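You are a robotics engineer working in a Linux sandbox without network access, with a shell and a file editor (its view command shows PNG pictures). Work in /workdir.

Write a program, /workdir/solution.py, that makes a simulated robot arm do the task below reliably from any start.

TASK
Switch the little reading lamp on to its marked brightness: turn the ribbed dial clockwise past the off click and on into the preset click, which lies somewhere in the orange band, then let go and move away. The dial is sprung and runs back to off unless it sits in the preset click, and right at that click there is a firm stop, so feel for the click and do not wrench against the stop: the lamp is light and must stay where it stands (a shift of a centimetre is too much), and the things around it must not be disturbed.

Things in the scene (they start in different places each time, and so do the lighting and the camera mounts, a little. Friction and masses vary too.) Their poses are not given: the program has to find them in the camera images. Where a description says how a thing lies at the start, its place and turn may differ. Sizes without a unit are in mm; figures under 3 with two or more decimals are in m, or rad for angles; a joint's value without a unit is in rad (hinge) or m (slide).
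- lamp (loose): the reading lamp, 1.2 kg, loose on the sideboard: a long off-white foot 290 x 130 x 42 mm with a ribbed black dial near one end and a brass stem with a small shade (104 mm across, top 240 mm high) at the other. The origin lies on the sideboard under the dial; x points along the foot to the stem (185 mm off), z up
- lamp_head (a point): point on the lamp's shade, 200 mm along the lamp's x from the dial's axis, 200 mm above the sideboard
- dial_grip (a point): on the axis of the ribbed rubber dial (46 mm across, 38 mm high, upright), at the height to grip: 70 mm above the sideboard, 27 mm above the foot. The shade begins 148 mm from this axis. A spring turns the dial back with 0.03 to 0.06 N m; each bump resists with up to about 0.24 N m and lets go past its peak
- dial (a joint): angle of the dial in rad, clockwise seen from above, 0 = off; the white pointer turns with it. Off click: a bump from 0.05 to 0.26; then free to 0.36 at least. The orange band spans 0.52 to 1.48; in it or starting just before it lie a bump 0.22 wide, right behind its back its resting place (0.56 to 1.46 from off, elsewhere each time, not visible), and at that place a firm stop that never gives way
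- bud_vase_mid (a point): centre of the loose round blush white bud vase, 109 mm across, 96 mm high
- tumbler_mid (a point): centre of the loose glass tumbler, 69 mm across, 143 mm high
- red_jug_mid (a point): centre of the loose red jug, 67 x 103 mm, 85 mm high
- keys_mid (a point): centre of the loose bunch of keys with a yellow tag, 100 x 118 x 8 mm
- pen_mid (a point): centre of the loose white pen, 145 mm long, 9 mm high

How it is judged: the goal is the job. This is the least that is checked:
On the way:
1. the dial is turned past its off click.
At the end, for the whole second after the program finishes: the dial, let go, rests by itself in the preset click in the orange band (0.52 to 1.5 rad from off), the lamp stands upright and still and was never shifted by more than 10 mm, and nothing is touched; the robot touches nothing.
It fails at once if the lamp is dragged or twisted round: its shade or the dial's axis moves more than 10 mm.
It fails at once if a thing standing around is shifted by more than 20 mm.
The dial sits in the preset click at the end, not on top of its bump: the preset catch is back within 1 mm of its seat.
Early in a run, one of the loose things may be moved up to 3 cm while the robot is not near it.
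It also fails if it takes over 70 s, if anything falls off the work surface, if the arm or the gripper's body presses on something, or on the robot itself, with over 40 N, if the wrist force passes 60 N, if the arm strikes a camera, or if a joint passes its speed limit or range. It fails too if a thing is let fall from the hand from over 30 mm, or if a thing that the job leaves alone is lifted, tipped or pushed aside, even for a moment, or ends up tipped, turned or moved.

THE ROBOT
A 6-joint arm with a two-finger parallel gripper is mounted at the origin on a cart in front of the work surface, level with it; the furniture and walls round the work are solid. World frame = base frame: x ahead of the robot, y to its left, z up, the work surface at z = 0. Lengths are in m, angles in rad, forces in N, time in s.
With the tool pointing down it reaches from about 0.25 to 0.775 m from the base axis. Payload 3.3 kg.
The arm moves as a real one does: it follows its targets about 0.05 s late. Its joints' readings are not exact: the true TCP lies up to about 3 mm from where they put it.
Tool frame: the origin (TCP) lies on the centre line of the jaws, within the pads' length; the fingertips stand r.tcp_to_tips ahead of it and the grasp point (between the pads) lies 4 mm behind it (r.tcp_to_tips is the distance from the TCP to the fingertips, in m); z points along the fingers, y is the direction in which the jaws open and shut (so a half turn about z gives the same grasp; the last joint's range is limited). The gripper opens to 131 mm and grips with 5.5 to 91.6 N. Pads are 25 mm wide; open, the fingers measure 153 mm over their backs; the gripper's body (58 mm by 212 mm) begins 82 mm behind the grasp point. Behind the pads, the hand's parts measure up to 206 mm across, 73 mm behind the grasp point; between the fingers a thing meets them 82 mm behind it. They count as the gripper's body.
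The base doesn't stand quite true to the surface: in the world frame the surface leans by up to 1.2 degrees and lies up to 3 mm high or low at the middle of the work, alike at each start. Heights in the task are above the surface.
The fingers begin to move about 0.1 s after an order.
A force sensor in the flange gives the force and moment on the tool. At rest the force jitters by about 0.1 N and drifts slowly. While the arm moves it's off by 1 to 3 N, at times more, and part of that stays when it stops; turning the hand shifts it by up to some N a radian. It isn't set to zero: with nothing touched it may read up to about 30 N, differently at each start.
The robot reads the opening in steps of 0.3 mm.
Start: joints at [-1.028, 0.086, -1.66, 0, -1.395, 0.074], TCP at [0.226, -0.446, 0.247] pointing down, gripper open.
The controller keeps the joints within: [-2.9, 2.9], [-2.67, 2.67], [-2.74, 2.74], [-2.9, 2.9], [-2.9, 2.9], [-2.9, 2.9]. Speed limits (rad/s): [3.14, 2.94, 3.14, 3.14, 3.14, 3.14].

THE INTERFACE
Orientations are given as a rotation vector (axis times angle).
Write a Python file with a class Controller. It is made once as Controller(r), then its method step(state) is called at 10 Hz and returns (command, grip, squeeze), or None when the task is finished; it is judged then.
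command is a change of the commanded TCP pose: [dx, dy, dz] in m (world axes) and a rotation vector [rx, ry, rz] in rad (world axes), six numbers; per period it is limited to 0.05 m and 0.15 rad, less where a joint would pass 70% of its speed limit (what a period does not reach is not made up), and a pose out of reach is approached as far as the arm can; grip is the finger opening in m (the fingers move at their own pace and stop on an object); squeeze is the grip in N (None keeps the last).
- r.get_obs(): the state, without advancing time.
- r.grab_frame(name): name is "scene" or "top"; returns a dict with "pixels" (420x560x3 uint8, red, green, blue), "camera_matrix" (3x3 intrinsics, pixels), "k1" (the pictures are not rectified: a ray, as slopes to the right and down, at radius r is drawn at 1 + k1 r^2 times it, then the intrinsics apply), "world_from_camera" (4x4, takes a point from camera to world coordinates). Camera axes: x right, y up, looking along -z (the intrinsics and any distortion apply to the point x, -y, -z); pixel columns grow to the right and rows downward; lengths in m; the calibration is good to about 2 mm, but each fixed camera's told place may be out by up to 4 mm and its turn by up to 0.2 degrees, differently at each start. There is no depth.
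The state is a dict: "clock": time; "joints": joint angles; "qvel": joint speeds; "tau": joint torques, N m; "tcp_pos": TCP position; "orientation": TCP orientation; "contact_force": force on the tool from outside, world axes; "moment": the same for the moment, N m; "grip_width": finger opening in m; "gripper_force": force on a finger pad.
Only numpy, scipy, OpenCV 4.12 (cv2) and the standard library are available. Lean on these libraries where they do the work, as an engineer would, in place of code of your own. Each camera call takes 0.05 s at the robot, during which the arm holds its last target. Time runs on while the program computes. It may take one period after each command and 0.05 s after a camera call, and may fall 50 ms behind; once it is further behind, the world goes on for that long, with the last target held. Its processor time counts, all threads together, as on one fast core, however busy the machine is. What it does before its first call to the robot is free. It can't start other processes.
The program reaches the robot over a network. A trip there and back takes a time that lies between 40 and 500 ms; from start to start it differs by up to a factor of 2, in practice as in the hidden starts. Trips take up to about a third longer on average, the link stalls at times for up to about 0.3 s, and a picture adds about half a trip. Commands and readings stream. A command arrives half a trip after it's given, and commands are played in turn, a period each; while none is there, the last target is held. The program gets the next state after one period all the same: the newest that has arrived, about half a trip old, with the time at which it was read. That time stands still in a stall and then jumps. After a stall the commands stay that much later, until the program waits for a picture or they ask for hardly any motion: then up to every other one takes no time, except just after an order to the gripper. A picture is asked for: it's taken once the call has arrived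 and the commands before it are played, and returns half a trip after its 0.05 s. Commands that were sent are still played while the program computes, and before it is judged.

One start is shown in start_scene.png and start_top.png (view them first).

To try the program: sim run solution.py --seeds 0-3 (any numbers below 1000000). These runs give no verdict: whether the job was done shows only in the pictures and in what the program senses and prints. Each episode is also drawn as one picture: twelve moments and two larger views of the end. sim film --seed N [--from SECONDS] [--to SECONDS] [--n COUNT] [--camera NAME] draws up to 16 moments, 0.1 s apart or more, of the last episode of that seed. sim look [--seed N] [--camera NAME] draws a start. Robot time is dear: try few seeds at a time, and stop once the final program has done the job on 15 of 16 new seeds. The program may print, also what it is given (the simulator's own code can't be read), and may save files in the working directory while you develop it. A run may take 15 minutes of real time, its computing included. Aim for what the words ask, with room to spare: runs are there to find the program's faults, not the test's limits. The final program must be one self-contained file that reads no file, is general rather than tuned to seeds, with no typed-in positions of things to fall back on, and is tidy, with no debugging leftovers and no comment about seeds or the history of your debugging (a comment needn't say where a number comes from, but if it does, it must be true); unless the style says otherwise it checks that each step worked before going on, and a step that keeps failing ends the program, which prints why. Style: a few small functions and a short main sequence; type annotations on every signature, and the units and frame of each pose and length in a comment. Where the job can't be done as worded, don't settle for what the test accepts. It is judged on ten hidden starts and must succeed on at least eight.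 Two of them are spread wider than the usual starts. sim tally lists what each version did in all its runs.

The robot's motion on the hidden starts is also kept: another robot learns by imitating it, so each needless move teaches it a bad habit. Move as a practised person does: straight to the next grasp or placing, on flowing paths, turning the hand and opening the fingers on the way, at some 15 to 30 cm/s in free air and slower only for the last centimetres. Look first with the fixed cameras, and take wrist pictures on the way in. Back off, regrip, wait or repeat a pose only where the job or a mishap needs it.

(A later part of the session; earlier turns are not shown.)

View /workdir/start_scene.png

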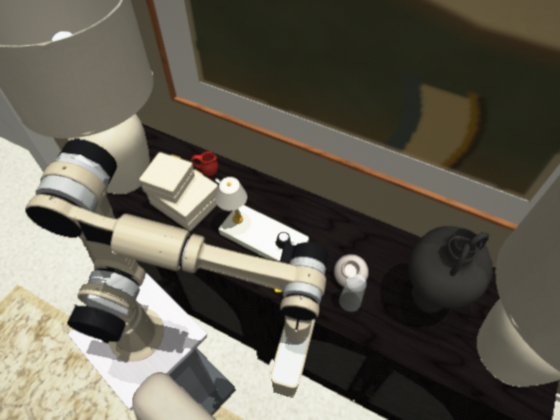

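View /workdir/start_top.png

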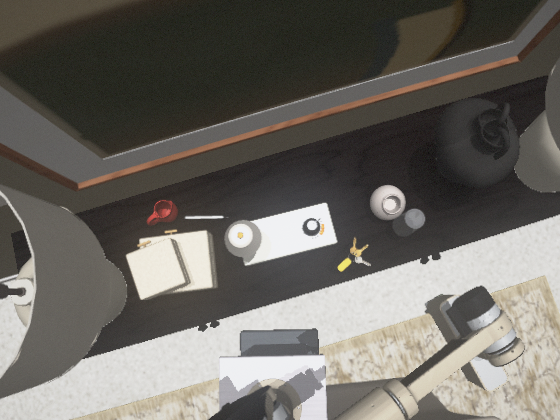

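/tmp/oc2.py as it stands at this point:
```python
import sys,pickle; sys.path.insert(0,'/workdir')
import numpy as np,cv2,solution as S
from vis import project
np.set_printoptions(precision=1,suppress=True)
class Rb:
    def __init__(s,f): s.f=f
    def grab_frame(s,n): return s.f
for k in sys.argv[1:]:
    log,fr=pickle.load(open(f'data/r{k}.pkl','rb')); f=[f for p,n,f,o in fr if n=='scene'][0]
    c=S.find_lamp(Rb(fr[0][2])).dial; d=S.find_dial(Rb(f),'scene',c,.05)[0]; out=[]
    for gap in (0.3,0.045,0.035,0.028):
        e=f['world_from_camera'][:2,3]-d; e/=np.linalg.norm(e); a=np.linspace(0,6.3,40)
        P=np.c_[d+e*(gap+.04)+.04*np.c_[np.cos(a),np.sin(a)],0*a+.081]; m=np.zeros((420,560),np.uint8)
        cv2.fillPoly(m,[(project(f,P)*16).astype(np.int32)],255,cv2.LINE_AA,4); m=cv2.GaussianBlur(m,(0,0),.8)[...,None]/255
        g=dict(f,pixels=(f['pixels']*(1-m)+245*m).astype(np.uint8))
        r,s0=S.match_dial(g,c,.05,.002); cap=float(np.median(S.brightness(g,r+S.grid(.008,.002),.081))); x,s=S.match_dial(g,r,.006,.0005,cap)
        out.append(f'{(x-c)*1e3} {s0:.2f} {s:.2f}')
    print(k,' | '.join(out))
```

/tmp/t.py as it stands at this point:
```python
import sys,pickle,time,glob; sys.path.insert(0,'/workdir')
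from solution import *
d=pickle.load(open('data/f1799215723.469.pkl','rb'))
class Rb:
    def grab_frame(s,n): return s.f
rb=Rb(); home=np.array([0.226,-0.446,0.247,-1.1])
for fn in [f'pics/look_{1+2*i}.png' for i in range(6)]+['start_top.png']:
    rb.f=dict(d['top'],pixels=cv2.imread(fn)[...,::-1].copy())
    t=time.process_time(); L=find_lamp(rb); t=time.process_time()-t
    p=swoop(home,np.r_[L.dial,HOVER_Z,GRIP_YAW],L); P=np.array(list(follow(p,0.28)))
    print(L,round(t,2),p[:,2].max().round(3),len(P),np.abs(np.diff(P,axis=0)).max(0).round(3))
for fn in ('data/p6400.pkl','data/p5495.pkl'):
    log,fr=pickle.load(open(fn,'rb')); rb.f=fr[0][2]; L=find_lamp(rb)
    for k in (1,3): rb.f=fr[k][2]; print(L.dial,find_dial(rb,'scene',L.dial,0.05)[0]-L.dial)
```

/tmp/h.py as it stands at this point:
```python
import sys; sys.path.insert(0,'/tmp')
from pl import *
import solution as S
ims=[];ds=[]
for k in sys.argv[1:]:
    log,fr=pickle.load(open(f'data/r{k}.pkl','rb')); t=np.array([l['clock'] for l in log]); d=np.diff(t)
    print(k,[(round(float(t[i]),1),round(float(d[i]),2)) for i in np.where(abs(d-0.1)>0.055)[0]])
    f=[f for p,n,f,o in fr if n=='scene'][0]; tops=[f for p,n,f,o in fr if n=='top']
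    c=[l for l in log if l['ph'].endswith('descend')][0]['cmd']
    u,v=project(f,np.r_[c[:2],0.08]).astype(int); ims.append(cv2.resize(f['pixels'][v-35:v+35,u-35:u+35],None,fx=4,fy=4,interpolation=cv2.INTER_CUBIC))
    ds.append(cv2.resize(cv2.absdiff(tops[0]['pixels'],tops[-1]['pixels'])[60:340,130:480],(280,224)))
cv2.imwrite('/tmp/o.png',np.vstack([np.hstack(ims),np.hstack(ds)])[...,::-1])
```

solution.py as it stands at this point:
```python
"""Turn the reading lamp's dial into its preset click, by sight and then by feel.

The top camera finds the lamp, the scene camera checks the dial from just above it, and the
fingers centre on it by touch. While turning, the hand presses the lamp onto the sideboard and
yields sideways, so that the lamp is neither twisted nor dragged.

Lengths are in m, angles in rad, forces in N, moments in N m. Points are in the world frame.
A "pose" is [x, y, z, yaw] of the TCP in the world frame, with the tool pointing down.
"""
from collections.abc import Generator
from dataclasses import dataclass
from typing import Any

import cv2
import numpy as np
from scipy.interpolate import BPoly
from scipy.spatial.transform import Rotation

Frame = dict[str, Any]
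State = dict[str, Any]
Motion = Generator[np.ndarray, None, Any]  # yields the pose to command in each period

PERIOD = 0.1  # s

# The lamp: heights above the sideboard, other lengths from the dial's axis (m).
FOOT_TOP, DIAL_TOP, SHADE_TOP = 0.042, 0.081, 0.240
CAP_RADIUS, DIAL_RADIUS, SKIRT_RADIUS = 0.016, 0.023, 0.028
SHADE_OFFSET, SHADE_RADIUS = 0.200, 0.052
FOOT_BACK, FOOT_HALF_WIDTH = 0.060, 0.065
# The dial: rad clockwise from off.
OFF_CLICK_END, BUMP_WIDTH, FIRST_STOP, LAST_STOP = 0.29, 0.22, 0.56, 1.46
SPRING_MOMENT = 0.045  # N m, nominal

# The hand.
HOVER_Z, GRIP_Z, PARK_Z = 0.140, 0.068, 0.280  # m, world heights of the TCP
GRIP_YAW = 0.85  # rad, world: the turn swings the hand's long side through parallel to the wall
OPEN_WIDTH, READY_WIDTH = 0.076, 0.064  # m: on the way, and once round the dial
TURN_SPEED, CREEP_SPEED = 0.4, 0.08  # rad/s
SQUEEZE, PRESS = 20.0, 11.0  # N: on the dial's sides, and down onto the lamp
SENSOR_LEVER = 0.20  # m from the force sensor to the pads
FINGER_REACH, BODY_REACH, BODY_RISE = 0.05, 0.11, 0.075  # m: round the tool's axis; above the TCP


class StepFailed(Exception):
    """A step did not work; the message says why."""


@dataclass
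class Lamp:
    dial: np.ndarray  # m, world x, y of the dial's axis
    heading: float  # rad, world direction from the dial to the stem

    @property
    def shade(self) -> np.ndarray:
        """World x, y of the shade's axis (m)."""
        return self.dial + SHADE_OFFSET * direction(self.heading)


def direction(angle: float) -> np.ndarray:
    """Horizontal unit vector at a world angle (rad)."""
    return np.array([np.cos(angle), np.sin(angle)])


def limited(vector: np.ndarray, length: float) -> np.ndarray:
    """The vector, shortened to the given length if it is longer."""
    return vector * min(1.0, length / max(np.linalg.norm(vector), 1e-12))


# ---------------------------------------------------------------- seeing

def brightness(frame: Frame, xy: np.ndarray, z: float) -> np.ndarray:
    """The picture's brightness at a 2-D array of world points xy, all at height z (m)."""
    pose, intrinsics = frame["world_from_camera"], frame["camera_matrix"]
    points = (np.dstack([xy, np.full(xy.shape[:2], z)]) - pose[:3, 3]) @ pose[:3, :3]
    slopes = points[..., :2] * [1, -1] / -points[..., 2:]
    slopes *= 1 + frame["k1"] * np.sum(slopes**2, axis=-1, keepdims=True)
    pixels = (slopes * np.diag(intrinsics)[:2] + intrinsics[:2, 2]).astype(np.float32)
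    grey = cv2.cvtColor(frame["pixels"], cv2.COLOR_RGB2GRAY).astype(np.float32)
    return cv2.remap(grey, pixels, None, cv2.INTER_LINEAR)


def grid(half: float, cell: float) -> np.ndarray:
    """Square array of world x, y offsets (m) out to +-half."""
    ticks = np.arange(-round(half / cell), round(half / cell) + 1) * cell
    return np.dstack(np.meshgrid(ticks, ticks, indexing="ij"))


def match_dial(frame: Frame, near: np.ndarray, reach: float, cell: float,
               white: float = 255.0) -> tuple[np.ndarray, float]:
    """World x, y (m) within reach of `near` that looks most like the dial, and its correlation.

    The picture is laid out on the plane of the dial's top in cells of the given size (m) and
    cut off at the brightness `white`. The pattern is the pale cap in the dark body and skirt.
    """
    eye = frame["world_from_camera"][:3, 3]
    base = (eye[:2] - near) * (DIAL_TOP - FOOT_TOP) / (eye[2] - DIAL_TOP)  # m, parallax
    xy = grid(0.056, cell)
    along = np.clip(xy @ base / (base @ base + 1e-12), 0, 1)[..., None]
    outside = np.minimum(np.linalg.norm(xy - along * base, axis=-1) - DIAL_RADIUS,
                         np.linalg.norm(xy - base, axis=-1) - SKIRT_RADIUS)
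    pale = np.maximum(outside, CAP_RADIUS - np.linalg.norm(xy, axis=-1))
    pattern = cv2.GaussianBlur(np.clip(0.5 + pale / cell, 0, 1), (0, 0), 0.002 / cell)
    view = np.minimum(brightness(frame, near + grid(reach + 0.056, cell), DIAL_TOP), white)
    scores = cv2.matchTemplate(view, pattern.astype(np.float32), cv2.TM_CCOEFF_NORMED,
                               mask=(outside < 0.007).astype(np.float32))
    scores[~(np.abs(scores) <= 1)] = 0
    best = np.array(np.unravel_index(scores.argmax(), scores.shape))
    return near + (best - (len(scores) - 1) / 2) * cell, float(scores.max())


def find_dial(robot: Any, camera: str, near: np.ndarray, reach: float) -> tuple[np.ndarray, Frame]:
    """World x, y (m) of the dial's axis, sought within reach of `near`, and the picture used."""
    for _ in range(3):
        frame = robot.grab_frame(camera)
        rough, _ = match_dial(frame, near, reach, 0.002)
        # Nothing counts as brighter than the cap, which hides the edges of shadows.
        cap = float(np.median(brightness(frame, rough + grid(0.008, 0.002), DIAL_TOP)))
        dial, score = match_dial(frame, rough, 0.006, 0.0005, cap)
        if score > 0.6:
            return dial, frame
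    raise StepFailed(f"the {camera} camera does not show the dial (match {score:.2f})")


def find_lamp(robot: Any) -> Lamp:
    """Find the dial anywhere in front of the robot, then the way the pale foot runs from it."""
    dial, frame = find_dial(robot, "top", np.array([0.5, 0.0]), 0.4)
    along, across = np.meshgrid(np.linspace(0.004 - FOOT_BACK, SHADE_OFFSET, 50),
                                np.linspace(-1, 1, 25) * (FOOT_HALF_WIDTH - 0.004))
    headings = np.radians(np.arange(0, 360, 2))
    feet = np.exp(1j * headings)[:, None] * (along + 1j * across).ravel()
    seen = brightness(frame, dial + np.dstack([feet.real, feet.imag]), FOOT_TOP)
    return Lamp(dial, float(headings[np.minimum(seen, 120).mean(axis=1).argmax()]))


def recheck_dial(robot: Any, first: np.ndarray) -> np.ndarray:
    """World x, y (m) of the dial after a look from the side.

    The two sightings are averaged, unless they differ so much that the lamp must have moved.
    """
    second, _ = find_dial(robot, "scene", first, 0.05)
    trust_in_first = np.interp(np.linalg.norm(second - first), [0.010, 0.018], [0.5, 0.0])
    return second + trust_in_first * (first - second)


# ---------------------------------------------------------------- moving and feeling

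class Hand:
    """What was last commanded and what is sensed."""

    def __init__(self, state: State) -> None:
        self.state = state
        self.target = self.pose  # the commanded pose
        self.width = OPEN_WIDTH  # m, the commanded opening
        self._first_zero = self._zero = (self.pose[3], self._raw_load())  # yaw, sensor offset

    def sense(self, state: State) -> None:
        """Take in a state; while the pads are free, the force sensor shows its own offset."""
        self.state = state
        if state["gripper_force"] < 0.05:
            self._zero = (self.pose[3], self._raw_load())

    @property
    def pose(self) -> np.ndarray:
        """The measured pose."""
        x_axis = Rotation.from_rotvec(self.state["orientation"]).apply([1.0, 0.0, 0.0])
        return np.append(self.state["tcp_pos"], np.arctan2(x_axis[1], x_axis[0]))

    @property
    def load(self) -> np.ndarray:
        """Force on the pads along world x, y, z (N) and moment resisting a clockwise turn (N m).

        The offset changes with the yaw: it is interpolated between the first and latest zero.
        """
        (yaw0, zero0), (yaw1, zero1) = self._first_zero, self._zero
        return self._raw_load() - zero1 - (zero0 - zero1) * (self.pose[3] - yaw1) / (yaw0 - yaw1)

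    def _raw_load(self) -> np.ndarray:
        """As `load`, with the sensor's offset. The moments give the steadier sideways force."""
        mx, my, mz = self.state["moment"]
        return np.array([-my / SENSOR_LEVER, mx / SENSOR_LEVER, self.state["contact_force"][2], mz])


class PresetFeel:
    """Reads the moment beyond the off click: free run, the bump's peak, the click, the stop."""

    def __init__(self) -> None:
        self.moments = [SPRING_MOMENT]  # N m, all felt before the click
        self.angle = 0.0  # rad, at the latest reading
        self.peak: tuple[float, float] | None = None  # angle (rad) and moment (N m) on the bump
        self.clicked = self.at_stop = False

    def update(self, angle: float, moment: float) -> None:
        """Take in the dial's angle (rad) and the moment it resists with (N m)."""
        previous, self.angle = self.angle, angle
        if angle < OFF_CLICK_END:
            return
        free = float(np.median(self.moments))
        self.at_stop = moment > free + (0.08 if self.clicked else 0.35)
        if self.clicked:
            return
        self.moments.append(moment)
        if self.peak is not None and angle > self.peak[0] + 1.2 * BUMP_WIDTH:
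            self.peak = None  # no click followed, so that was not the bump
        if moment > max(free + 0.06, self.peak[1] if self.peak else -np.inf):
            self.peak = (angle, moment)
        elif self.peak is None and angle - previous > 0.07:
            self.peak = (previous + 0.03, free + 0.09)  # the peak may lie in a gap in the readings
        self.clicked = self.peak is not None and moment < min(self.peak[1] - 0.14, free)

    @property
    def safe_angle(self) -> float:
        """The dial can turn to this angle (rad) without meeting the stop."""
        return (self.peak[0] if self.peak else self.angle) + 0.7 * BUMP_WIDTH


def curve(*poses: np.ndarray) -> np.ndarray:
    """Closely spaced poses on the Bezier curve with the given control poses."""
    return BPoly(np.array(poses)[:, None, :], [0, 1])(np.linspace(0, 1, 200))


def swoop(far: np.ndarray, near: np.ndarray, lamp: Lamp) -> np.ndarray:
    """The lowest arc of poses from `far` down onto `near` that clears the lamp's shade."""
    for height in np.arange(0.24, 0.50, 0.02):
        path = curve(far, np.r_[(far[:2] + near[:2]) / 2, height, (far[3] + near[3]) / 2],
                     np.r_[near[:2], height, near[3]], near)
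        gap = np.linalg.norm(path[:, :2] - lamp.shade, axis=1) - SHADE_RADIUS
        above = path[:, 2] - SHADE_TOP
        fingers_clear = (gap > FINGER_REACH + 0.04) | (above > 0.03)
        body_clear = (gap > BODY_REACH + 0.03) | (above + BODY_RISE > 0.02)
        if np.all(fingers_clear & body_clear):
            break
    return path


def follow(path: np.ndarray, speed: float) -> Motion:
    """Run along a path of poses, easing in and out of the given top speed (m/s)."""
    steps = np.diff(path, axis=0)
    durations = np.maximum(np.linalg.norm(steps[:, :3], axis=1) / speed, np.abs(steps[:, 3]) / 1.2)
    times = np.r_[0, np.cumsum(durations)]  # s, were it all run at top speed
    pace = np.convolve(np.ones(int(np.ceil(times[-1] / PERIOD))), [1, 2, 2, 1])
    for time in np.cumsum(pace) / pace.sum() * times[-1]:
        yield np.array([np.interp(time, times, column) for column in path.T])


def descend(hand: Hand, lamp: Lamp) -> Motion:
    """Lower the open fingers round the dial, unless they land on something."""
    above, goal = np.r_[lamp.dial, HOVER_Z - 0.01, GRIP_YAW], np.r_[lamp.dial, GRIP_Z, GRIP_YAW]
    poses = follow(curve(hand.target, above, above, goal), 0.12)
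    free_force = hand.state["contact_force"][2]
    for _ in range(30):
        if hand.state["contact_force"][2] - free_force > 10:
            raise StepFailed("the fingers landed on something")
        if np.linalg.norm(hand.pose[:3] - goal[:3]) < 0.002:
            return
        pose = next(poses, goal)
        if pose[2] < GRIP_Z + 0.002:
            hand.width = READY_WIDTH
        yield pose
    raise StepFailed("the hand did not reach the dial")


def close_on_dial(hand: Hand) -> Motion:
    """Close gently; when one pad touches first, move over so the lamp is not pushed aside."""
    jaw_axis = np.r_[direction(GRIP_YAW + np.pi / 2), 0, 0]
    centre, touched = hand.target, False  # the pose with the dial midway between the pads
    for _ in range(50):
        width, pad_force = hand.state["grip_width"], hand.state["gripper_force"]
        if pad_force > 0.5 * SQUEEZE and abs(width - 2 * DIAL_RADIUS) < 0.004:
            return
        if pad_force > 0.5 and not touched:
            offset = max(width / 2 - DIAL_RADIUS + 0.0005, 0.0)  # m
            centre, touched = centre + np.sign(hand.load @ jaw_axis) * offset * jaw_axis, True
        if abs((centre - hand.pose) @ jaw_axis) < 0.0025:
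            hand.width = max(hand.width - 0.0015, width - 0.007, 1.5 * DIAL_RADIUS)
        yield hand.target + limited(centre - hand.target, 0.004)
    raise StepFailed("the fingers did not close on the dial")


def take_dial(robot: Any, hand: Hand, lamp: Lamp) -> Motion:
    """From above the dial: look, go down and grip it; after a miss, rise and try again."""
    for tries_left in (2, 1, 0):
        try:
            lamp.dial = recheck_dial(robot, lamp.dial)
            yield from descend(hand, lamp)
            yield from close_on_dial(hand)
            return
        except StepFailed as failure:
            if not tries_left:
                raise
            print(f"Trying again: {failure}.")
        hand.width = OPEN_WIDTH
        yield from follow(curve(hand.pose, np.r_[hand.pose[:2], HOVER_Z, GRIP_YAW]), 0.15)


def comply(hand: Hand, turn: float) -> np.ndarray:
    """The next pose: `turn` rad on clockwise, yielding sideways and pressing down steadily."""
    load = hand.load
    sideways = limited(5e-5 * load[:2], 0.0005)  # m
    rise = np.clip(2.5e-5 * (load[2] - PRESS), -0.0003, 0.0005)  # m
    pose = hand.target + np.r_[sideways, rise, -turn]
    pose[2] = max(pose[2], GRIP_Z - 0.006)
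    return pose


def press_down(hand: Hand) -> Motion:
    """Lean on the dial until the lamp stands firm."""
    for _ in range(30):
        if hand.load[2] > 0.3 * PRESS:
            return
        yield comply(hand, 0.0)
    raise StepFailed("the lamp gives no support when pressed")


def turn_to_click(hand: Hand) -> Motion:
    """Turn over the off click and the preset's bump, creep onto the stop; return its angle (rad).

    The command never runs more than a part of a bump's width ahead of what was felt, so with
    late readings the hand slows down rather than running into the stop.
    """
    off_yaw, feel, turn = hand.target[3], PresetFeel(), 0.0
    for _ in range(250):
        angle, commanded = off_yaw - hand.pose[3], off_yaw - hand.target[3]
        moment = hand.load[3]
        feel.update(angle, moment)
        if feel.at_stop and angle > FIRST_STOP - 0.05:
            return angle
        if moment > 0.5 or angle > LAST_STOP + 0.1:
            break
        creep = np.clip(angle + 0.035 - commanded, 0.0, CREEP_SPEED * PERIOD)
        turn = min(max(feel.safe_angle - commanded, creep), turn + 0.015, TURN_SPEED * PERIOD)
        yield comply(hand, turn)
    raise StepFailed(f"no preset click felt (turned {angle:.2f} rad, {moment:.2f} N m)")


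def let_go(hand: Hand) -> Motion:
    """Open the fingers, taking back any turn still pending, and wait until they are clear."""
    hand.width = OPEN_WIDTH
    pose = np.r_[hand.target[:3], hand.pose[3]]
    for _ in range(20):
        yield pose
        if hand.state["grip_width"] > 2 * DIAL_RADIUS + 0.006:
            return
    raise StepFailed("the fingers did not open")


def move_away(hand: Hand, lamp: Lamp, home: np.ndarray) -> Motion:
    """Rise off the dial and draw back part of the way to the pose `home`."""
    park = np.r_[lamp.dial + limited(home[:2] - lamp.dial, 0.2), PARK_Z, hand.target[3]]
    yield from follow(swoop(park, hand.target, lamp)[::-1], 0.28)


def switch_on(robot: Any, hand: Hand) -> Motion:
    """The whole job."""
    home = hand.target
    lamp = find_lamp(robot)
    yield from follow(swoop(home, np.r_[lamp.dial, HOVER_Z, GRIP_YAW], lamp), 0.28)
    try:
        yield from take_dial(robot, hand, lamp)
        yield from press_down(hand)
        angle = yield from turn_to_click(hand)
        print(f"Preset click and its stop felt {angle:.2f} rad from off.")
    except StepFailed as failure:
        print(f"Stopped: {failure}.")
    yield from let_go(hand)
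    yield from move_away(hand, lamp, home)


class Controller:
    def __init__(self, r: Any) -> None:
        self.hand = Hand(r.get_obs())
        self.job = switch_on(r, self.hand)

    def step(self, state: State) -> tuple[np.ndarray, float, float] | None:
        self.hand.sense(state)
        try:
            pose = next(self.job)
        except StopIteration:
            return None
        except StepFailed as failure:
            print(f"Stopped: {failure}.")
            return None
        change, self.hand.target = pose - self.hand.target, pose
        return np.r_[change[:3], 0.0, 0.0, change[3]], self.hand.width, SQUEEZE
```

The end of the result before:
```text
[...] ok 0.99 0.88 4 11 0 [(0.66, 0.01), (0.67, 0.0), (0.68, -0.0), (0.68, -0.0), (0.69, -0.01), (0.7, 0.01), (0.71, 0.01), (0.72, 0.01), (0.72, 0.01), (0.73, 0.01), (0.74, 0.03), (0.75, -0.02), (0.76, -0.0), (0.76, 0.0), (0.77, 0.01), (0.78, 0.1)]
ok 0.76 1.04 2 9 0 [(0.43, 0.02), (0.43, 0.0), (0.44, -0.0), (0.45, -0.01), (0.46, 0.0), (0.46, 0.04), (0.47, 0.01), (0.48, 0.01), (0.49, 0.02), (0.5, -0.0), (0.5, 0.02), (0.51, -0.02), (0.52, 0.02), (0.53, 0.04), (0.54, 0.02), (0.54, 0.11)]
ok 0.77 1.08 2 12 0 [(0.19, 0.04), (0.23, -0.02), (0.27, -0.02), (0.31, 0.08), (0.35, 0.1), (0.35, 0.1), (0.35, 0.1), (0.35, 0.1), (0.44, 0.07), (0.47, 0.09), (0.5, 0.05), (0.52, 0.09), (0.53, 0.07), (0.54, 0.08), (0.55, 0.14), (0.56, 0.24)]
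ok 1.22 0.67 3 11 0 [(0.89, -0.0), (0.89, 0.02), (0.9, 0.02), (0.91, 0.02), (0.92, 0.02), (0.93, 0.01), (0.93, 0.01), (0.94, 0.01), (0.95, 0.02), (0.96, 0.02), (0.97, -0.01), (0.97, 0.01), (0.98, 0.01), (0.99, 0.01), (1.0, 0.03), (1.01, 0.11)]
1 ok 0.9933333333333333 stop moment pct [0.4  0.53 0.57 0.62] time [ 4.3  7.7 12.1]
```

```bash
cd /workdir; python3 - <<'E'
s=open('solution.py').read()
a=s.index('        free = float(np.median'); b=s.index('    @property\n    def safe_angle')
s=s[:a]+'''        if self.peak is not None and angle > self.peak[0] + 1.3 * BUMP_WIDTH:
            self.peak, self.clicked = None, False  # no stop followed, so that was not the bump
        free = float(np.median(self.moments))
        self.at_stop = moment > free + (0.08 if self.clicked else 0.35)
        if self.clicked:
            return
        self.moments.append(moment)
        if moment > max(free + 0.06, self.peak[1] if self.peak else -np.inf):
            self.peak = (angle, moment)
        elif self.peak is None and angle - previous > 0.07:
            self.peak = (previous + 0.03, free + 0.06)  # the peak may lie in a gap in the readings
        self.clicked = self.peak is not None and moment < min(self.peak[1] - 0.14, free)

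'''+s[b:]
open('solution.py','w').write(s)
E
python3 /tmp/m.py
cat > /tmp/fit.py <<'E'
import sys,pickle; sys.path.insert(0,'/workdir')
import numpy as np,cv2,solution as S
from scipy.optimize import least_squares
np.set_printoptions(precision=1,suppress=True)
class Rb:
    def __init__(s,f): s.f=f
    def grab_frame(s,n): return s.f
ims=[]
for k in sys.argv[1:]:
  log,fr=pickle.load(open(f'data/r{k}.pkl','rb')); c=S.find_lamp(Rb(fr[0][2])).dial; row=[]
  for _,n,f,_ in (fr[0],fr[1],fr[-1]):
    try: d=S.find_dial(Rb(f),n,c,.02)[0]
    except Exception: row.append(np.zeros((201,402))); continue
    xy=S.grid(.07,.0007); g=S.brightness(f,d+xy,.081); eye=f['world_from_camera'][:3,3]; sl=(eye[:2]-d)/(eye[2]-.081)
    cap=np.median(g[90:110,90:110]); g=np.minimum(g,cap)
    def mod(p):
        q=xy*1e3-p[:2]; base=sl*p[2]; al=np.clip(q@base/(base@base),0,1)[...,None]
        o=np.minimum(np.linalg.norm(q-al*base,axis=-1)-p[3],np.linalg.norm(q-base,axis=-1)-p[4])
        return p[7]+(cap-p[7])*cv2.GaussianBlur(np.clip(.5+np.maximum(o,p[5]-np.linalg.norm(q,axis=-1))/.7,0,1),(0,0),p[6]/.7),o
    p0=np.array([0,0,42,23,28,16,2,30.]); M=mod(p0)[1]<9
    r=least_squares(lambda p:(mod(p)[0]-g)[M],p0,loss='soft_l1',f_scale=8,diff_step=None); print(k,n,r.x,round(cap))
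    row.append(np.hstack([g,mod(r.x)[0]]))
  ims.append(np.hstack(row))
cv2.imwrite('/tmp/o.png',np.vstack(ims))
E
python3 /tmp/fit.py $(grep LOG data/runs.txt | awk '{print $2}')
```

View /tmp/o.png

```text
0 ok 1.0 stop moment pct [0.39 0.51 0.56 0.57] time [3.8   6.301 7.9  ]
1 ok 1.0 stop moment pct [0.41 0.53 0.58 0.61] time [4.2 7.8 8.2]
64714 top [-0.3  0.2 37.1 20.9 26.5 15.4  2.2 44. ] 242
64714 scene [ 0.2  0.4 40.5 18.3 25.8 14.8  3.5 52. ] 139
86831 top [ 0.5 -0.3 46.9 20.8 25.7 15.1  2.1 41.1] 231
86831 scene [-3.7 -3.3 30.5 16.6 25.1 14.4  2.9 30.2] 130
35584 top [ 0.2  0.2 41.6 21.2 26.3 15.3  2.1 41.5] 235
35584 scene [ 0.8  0.4 41.2 19.1 25.6 15.9  4.  28.3] 246
89780 top [ 0.1  0.  39.3 21.8 25.1 15.2  2.  55.4] 244
89780 scene [-1.6 -1.1 35.6 19.5 24.9 15.1  3.1 27.9] 110
4293 top [-0.7  0.4 39.2 21.4 25.6 15.3  2.4 31.9] 235
4293 scene [-4.7 -3.6 29.4  5.1 25.7 12.5  3.2 46.5] 158
46144 top [-0.2 -0.1 39.  21.7 25.6 15.4  2.5 34.5] 238
46144 scene [-2.8 -3.2 33.1 22.1 16.3 16.   3.6 16.6] 182
[ WARN:0@31.904] global loadsave.cpp:1063 imwrite_ Unsupported depth image for selected encoder is fallbacked to CV_8U.
```

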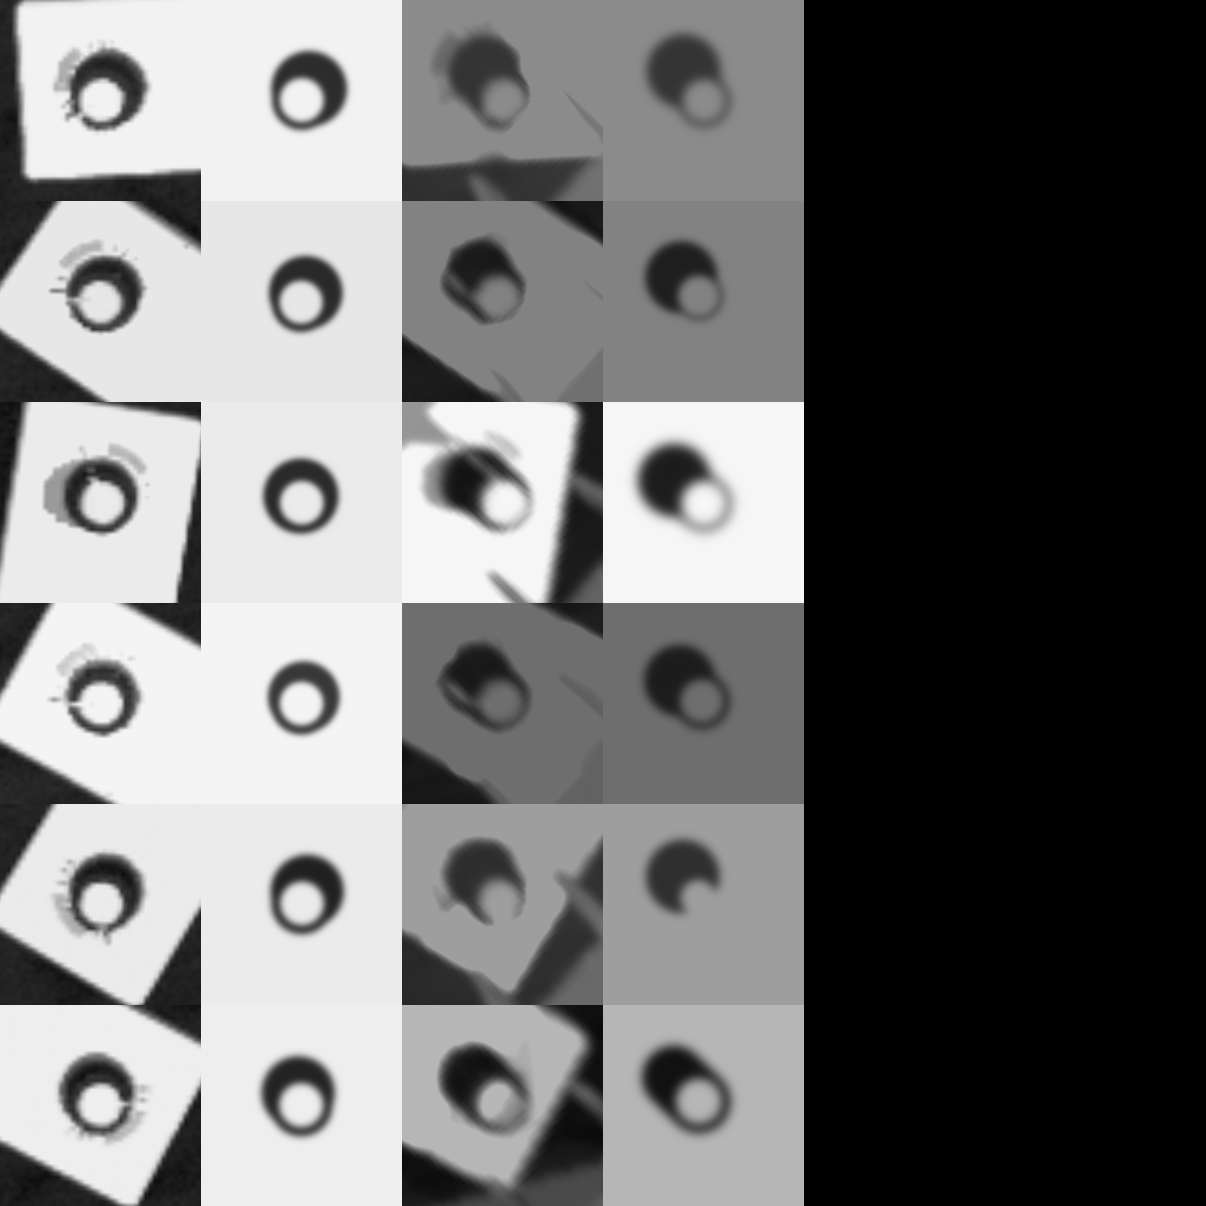

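```bash
cd /workdir; python3 - <<'E'
s=open('solution.py').read()
s=s.replace('''CAP_RADIUS, DIAL_RADIUS, SKIRT_RADIUS = 0.016, 0.023, 0.028''','''DIAL_RADIUS = 0.023
CAP_RADIUS, RIM_RADIUS, SKIRT_RADIUS = 0.015, 0.0215, 0.026  # the dial as it shows in pictures''')
s=s.replace("axis=-1) - DIAL_RADIUS,","axis=-1) - RIM_RADIUS,").replace("0.002 / cell)","0.003 / cell)")
s=s.replace('''    xy = grid(0.056, cell)
''','''    xy = grid(0.04, cell)
    radius = np.linalg.norm(xy, axis=-1)
''').replace("reach + 0.056","reach + 0.04").replace("CAP_RADIUS - np.linalg.norm(xy, axis=-1)","CAP_RADIUS - radius").replace("(outside < 0.007)","(radius < 0.031)")
s=s.replace('''The pattern is the pale cap in the dark body and skirt.
''','''The pattern is the pale cap in the dark body and skirt;
    only the part round the cap is compared, as the shade can hide the dial's base.
''')
open('solution.py','w').write(s)
E
sed 's/(x-d)\*1e3/(x-c)*1e3/' /tmp/oc.py > /tmp/oc2.py; python3 /tmp/oc2.py $(grep LOG data/runs.txt | awk '{print $2}')
cat > /tmp/ov.py <<'E'
import sys,pickle,time; sys.path.insert(0,'/workdir')
import numpy as np,cv2,solution as S
class Rb:
    def __init__(s,f): s.f=f
    def grab_frame(s,n): return s.f
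mt=cv2.matchTemplate; last=[]
def spy(*a,**k):
    r=mt(*a,**k); last.append(r); return r
cv2.matchTemplate=spy
from scipy.ndimage import maximum_filter
ims=[]
for k in sys.argv[1:]:
  log,fr=pickle.load(open(f'data/r{k}.pkl','rb')); last.clear(); c=S.find_lamp(Rb(fr[0][2])).dial; d=S.find_dial(Rb(fr[1][2]),'',c,.05)[0]; col=[]
  print(k,[np.sort(r[r==maximum_filter(r,15)])[-2:].round(2).tolist() for r in last[::2]],[round(float(r.max()),2) for r in last[1::2]])
  for f,p in((fr[0][2],c),(fr[1][2],d)):
    g=cv2.cvtColor(S.brightness(f,p+S.grid(.05,.0004),.081).astype(np.uint8),cv2.COLOR_GRAY2BGR); cv2.circle(g,(125,125),37,(0,0,255),1); col.append(g)
  ims.append(np.vstack(col))
cv2.imwrite('/tmp/o.png',np.hstack(ims))
E
python3 /tmp/ov.py $(grep LOG data/runs.txt | awk '{print $2}')
```

View /tmp/o.png

```text
64714 [-5.   0.5] 0.81 0.92 | [-5.   0.5] 0.81 0.92 | [-4.  1.] 0.80 0.91 | [-1.5  3. ] 0.71 0.85
86831 [ 4.  -4.5] 0.82 0.90 | [ 4.  -4.5] 0.82 0.90 | [ 5. -4.] 0.80 0.89 | [18.5 25.5] 0.70 0.70
35584 [-5.5  5. ] 0.95 0.95 | [-5.5  5. ] 0.95 0.95 | [-5.5  5. ] 0.94 0.95 | [-4.5  6.5] 0.92 0.91
89780 [0.5 2.5] 0.92 0.93 | [0.5 2.5] 0.92 0.93 | [1. 3.] 0.91 0.93 | [3. 5.] 0.84 0.83
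4293 [0. 0.] 0.84 0.88 | [0. 0.] 0.84 0.88 | [0.5 0.5] 0.83 0.88 | [4.5 3.5] 0.75 0.82
46144 [-2.  -2.5] 0.95 0.96 | [-2.  -2.5] 0.95 0.96 | [-1.5 -2. ] 0.95 0.96 | [ 0.  -0.5] 0.86 0.87
64714 [[0.5799999833106995, 0.8799999952316284], [0.33000001311302185, 0.8100000023841858]] [0.96, 0.92]
86831 [[0.5799999833106995, 0.8899999856948853], [0.699999988079071, 0.8199999928474426]] [0.97, 0.9]
35584 [[0.5899999737739563, 0.9599999785423279], [0.25, 0.949999988079071]] [0.96, 0.95]
89780 [[0.5699999928474426, 0.9399999976158142], [0.3499999940395355, 0.9200000166893005]] [0.96, 0.93]
4293 [[0.6000000238418579, 0.8999999761581421], [0.2199999988079071, 0.8399999737739563]] [0.97, 0.88]
46144 [[0.5899999737739563, 0.9399999976158142], [0.47999998927116394, 0.949999988079071]] [0.97, 0.96]
```

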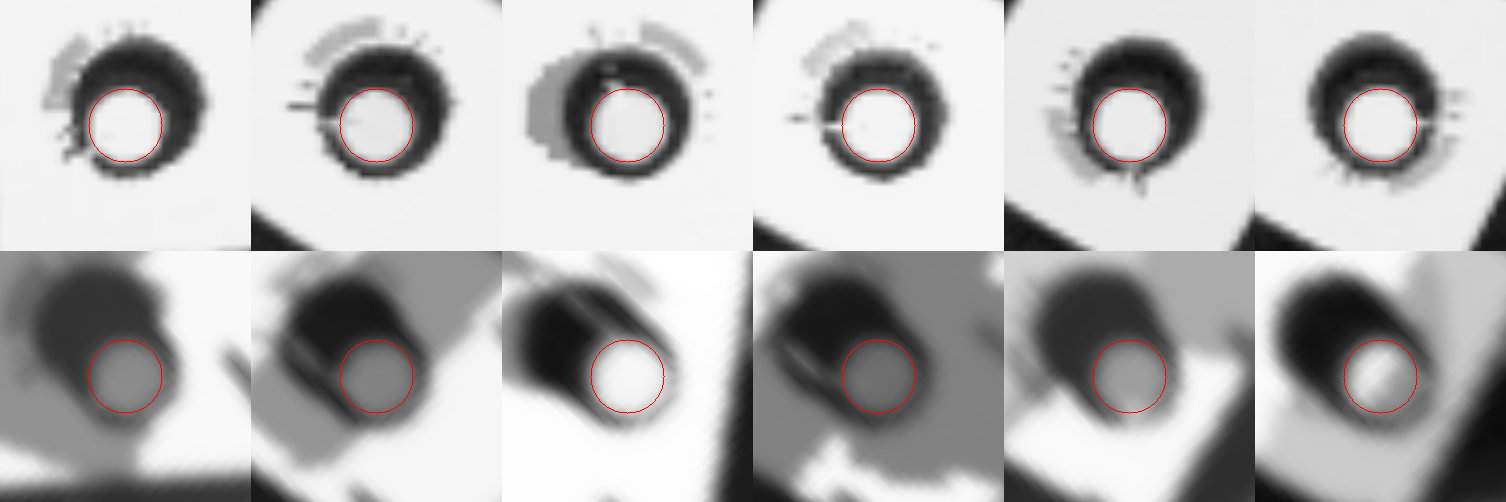

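```bash
cd /workdir; python3 - <<'E'
s=open('solution.py').read()
s=s.replace('''        rough, _ = match_dial(frame, near, reach, 0.002)
        # Nothing counts as brighter than the cap, which hides the edges of shadows.
''','''        rough, _ = max((match_dial(frame, near, reach, 0.002, white) for white in whites),
                       key=lambda match: match[1])
        # Nothing counts as brighter than the cap, which hides the edges of shadows.
''').replace("if score > 0.6:","if score > 0.7:")
s=s.replace('''def find_dial(robot: Any, camera: str, near: np.ndarray, reach: float) -> tuple[np.ndarray, Frame]:
    """World x, y (m) of the dial's axis, sought within reach of `near`, and the picture used."""
''','''def find_dial(robot: Any, camera: str, near: np.ndarray, reach: float) -> tuple[np.ndarray, Frame]:
    """World x, y (m) of the dial's axis, sought within reach of `near`, and the picture used."""
''').replace("for white in whites","for white in (LIT, SHADED)")
s=s.replace("white: float = 255.0)","white: float)").replace("np.minimum(seen, 120)","np.minimum(seen, SHADED)")
s=s.replace("# The dial: rad clockwise","LIT, SHADED = 255.0, 125.0  # grey levels of the lamp's pale parts in the light and in shadow\n# The dial: rad clockwise")
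s=s.replace('''    second, _ = find_dial(robot, "scene", first, 0.05)
''','''    try:
        second, _ = find_dial(robot, "scene", first, 0.05)
    except StepFailed as failure:
        print(f"Going by the first look and by touch: {failure}.")
        return first
''')
open('solution.py','w').write(s)
E
sed -i 's/for r in last\[::2\]\]/for r in last[:2]+last[3:5]]/; s/last\[1::2\]/last[2::3]/; s/\.round(2)\.tolist()/.astype(float).round(2).tolist()/' /tmp/ov.py; python3 /tmp/ov.py $(grep LOG data/runs.txt | awk '{print $2}'); python3 /tmp/t.py | head -7
sed -i "s/'grip_dial'/'take_dial\/close_on_dial'/" /tmp/r.py
cat > inj.py <<'E'

_rd=recheck_dial; _fl=find_lamp
def recheck_dial(robot,first):
    d=_rd(robot,first); return d+EX*direction(GRIP_YAW)+EY*direction(GRIP_YAW+np.pi/2)
def find_lamp(robot):
    L=_fl(robot); L.dial=L.dial+MV; return L
E
run(){ (cat solution.py dbg_tail.py inj.py; echo "EX,EY,MV=$2") > stress.py; sim run stress.py --seeds $1 | tee -a data/runs.txt | grep -v drawn; }
run 6 "0.008,0.0,0"; run 7 "0.0,0.008,0"; run 8 "-0.007,-0.006,0"; run 9 "0,0,np.array([0.021,0.021])"; python3 /tmp/r.py $(grep LOG data/runs.txt | tail -4 | awk '{print $2}')
```

View /tmp/p.png

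View /tmp/q.png

```text
64714 [[0.58, 0.88], [0.56, 0.81], [0.33, 0.81], [0.0, 0.9]] [0.96, 0.92]
86831 [[0.58, 0.89], [0.56, 0.8], [0.7, 0.82], [0.17, 0.9]] [0.97, 0.9]
35584 [[0.59, 0.96], [0.57, 0.87], [0.25, 0.95], [0.0, 0.82]] [0.96, 0.95]
89780 [[0.57, 0.94], [0.56, 0.78], [0.35, 0.92], [0.62, 0.94]] [0.96, 0.93]
4293 [[0.6, 0.9], [0.59, 0.81], [0.22, 0.84], [0.27, 0.87]] [0.97, 0.88]
46144 [[0.59, 0.94], [0.59, 0.85], [0.48, 0.95], [0.48, 0.89]] [0.97, 0.96]
Lamp(dial=array([ 0.64 , -0.207]), heading=1.6406094968746698) 0.62 0.247 22 [0.024 0.014 0.019 0.111]
Lamp(dial=array([ 0.583 , -0.1055]), heading=0.9773843811168246) 0.49 0.247 23 [0.019 0.018 0.019 0.105]
Lamp(dial=array([ 0.516, -0.008]), heading=6.14355896702004) 0.46 0.247 24 [0.015 0.022 0.019 0.099]
Lamp(dial=array([ 0.5345, -0.0805]), heading=1.0821041362364843) 0.44 0.247 22 [0.018 0.021 0.019 0.111]
Lamp(dial=array([ 0.651 , -0.1315]), heading=2.6878070480712677) 0.47 0.253 24 [0.022 0.016 0.021 0.101]
Lamp(dial=array([0.6435, 0.0605]), heading=4.258603374866164) 0.5 0.336 31 [0.018 0.021 0.027 0.083]
Lamp(dial=array([ 0.558, -0.133]), heading=1.8151424220741028) 0.49 0.247 21 [0.02  0.019 0.02  0.118]
seed 6: ran (13.91 s, 0.18 s of it while the program computed)
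  peaks (forces smoothed over 0.04 s; joint_speed as a share of its limit): {'wrist_N': 17.8, 'joint_speed': 0.24}
  printed:
    Preset click and its stop felt 1.42 rad from off.
    LOG 32721
1 run
seed 7: ran (13.22 s, 0.64 s of it while the program computed)
  peaks (forces smoothed over 0.04 s; joint_speed as a share of its limit): {'wrist_N': 12.21, 'joint_speed': 0.2}
  printed:
    Preset click and its stop felt 0.81 rad from off.
    LOG 4546
1 run
seed 8: ran (14.75 s, 0.25 s of it while the program computed)
  peaks (forces smoothed over 0.04 s; joint_speed as a share of its limit): {'wrist_N': 18.47, 'joint_speed': 0.2}
  printed:
    Preset click and its stop felt 1.31 rad from off.
    LOG 33952
1 run
seed 9: ran (14.18 s, 0.29 s of it while the program computed)
  peaks (forces smoothed over 0.04 s; joint_speed as a share of its limit): {'wrist_N': 20.85, 'joint_speed': 0.2}
  printed:
    Preset click and its stop felt 1.20 rad from off.
    LOG 8966
1 run
32721 [('follow', 0.0), ('take_dial/descend', 2.4), ('take_dial/close_on_dial', 3.8), ('press_down', 5.3), ('turn_to_click', 5.8), ('let_go', 10.3), ('move_away/follow', 10.6), ('', 12.1)]
  dial [ 601.  -177.5] hd 131 shift dial [-0.5  4. ] shade [-1.6  3. ]
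  tool xy: top-axis [-6.  -1.3] scene-axis [-1.7 -0.2] centring [0.  0.6] e [-4.6  0.2] | Fz 3.5..18.4 lat 7.3 Mend 0.19 ang 1.41 dz -3.4
4546 [('follow', 0.0), ('take_dial/descend', 3.1), ('take_dial/close_on_dial', 4.4), ('press_down', 6.2), ('turn_to_click', 7.0), ('let_go', 9.6), ('move_away/follow', 9.8), ('', 11.4)]
  dial [527.5 -36. ] hd 317 shift dial [ 1.  -0.5] shade [ 0.9 -0.6]
  tool xy: top-axis [-0.4  0.2] scene-axis [-4.4  4. ] centring [-0.1 -8.8] e [2.2 0.2] | Fz 3.5..12.4 lat 6.2 Mend 0.26 ang 0.80 dz -3.1
33952 [('follow', 0.0), ('take_dial/descend', 2.7), ('take_dial/close_on_dial', 4.2), ('press_down', 6.2), ('turn_to_click', 7.0), ('let_go', 10.9), ('move_away/follow', 11.3), ('', 12.8)]
  dial [474.  -15.5] hd 33 shift dial [ 4.  -3.5] shade [1.  0.9]
  tool xy: top-axis [-1.4  3.9] scene-axis [2.6 0.1] centring [-0.7  6.7] e [ 6.  -0.8] | Fz 7.1..17.0 lat 7.5 Mend 0.28 ang 1.30 dz -3.0
8966 [('follow', 0.0), ('take_dial/descend', 2.7), ('take_dial/close_on_dial', 4.1), ('press_down', 5.9), ('turn_to_click', 6.6), ('let_go', 10.5), ('move_away/follow', 10.8), ('', 12.3)]
  dial [455. -73.] hd 316 shift dial [-0.5 -0.5] shade [0.2 0.2]
  tool xy: top-axis [ 3.2 -2. ] scene-axis [1.2 4.8] centring [-0.2 -3.1] e [-0.6  0.1] | Fz 6.8..20.6 lat 6.2 Mend 0.29 ang 1.19 dz -2.0
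```

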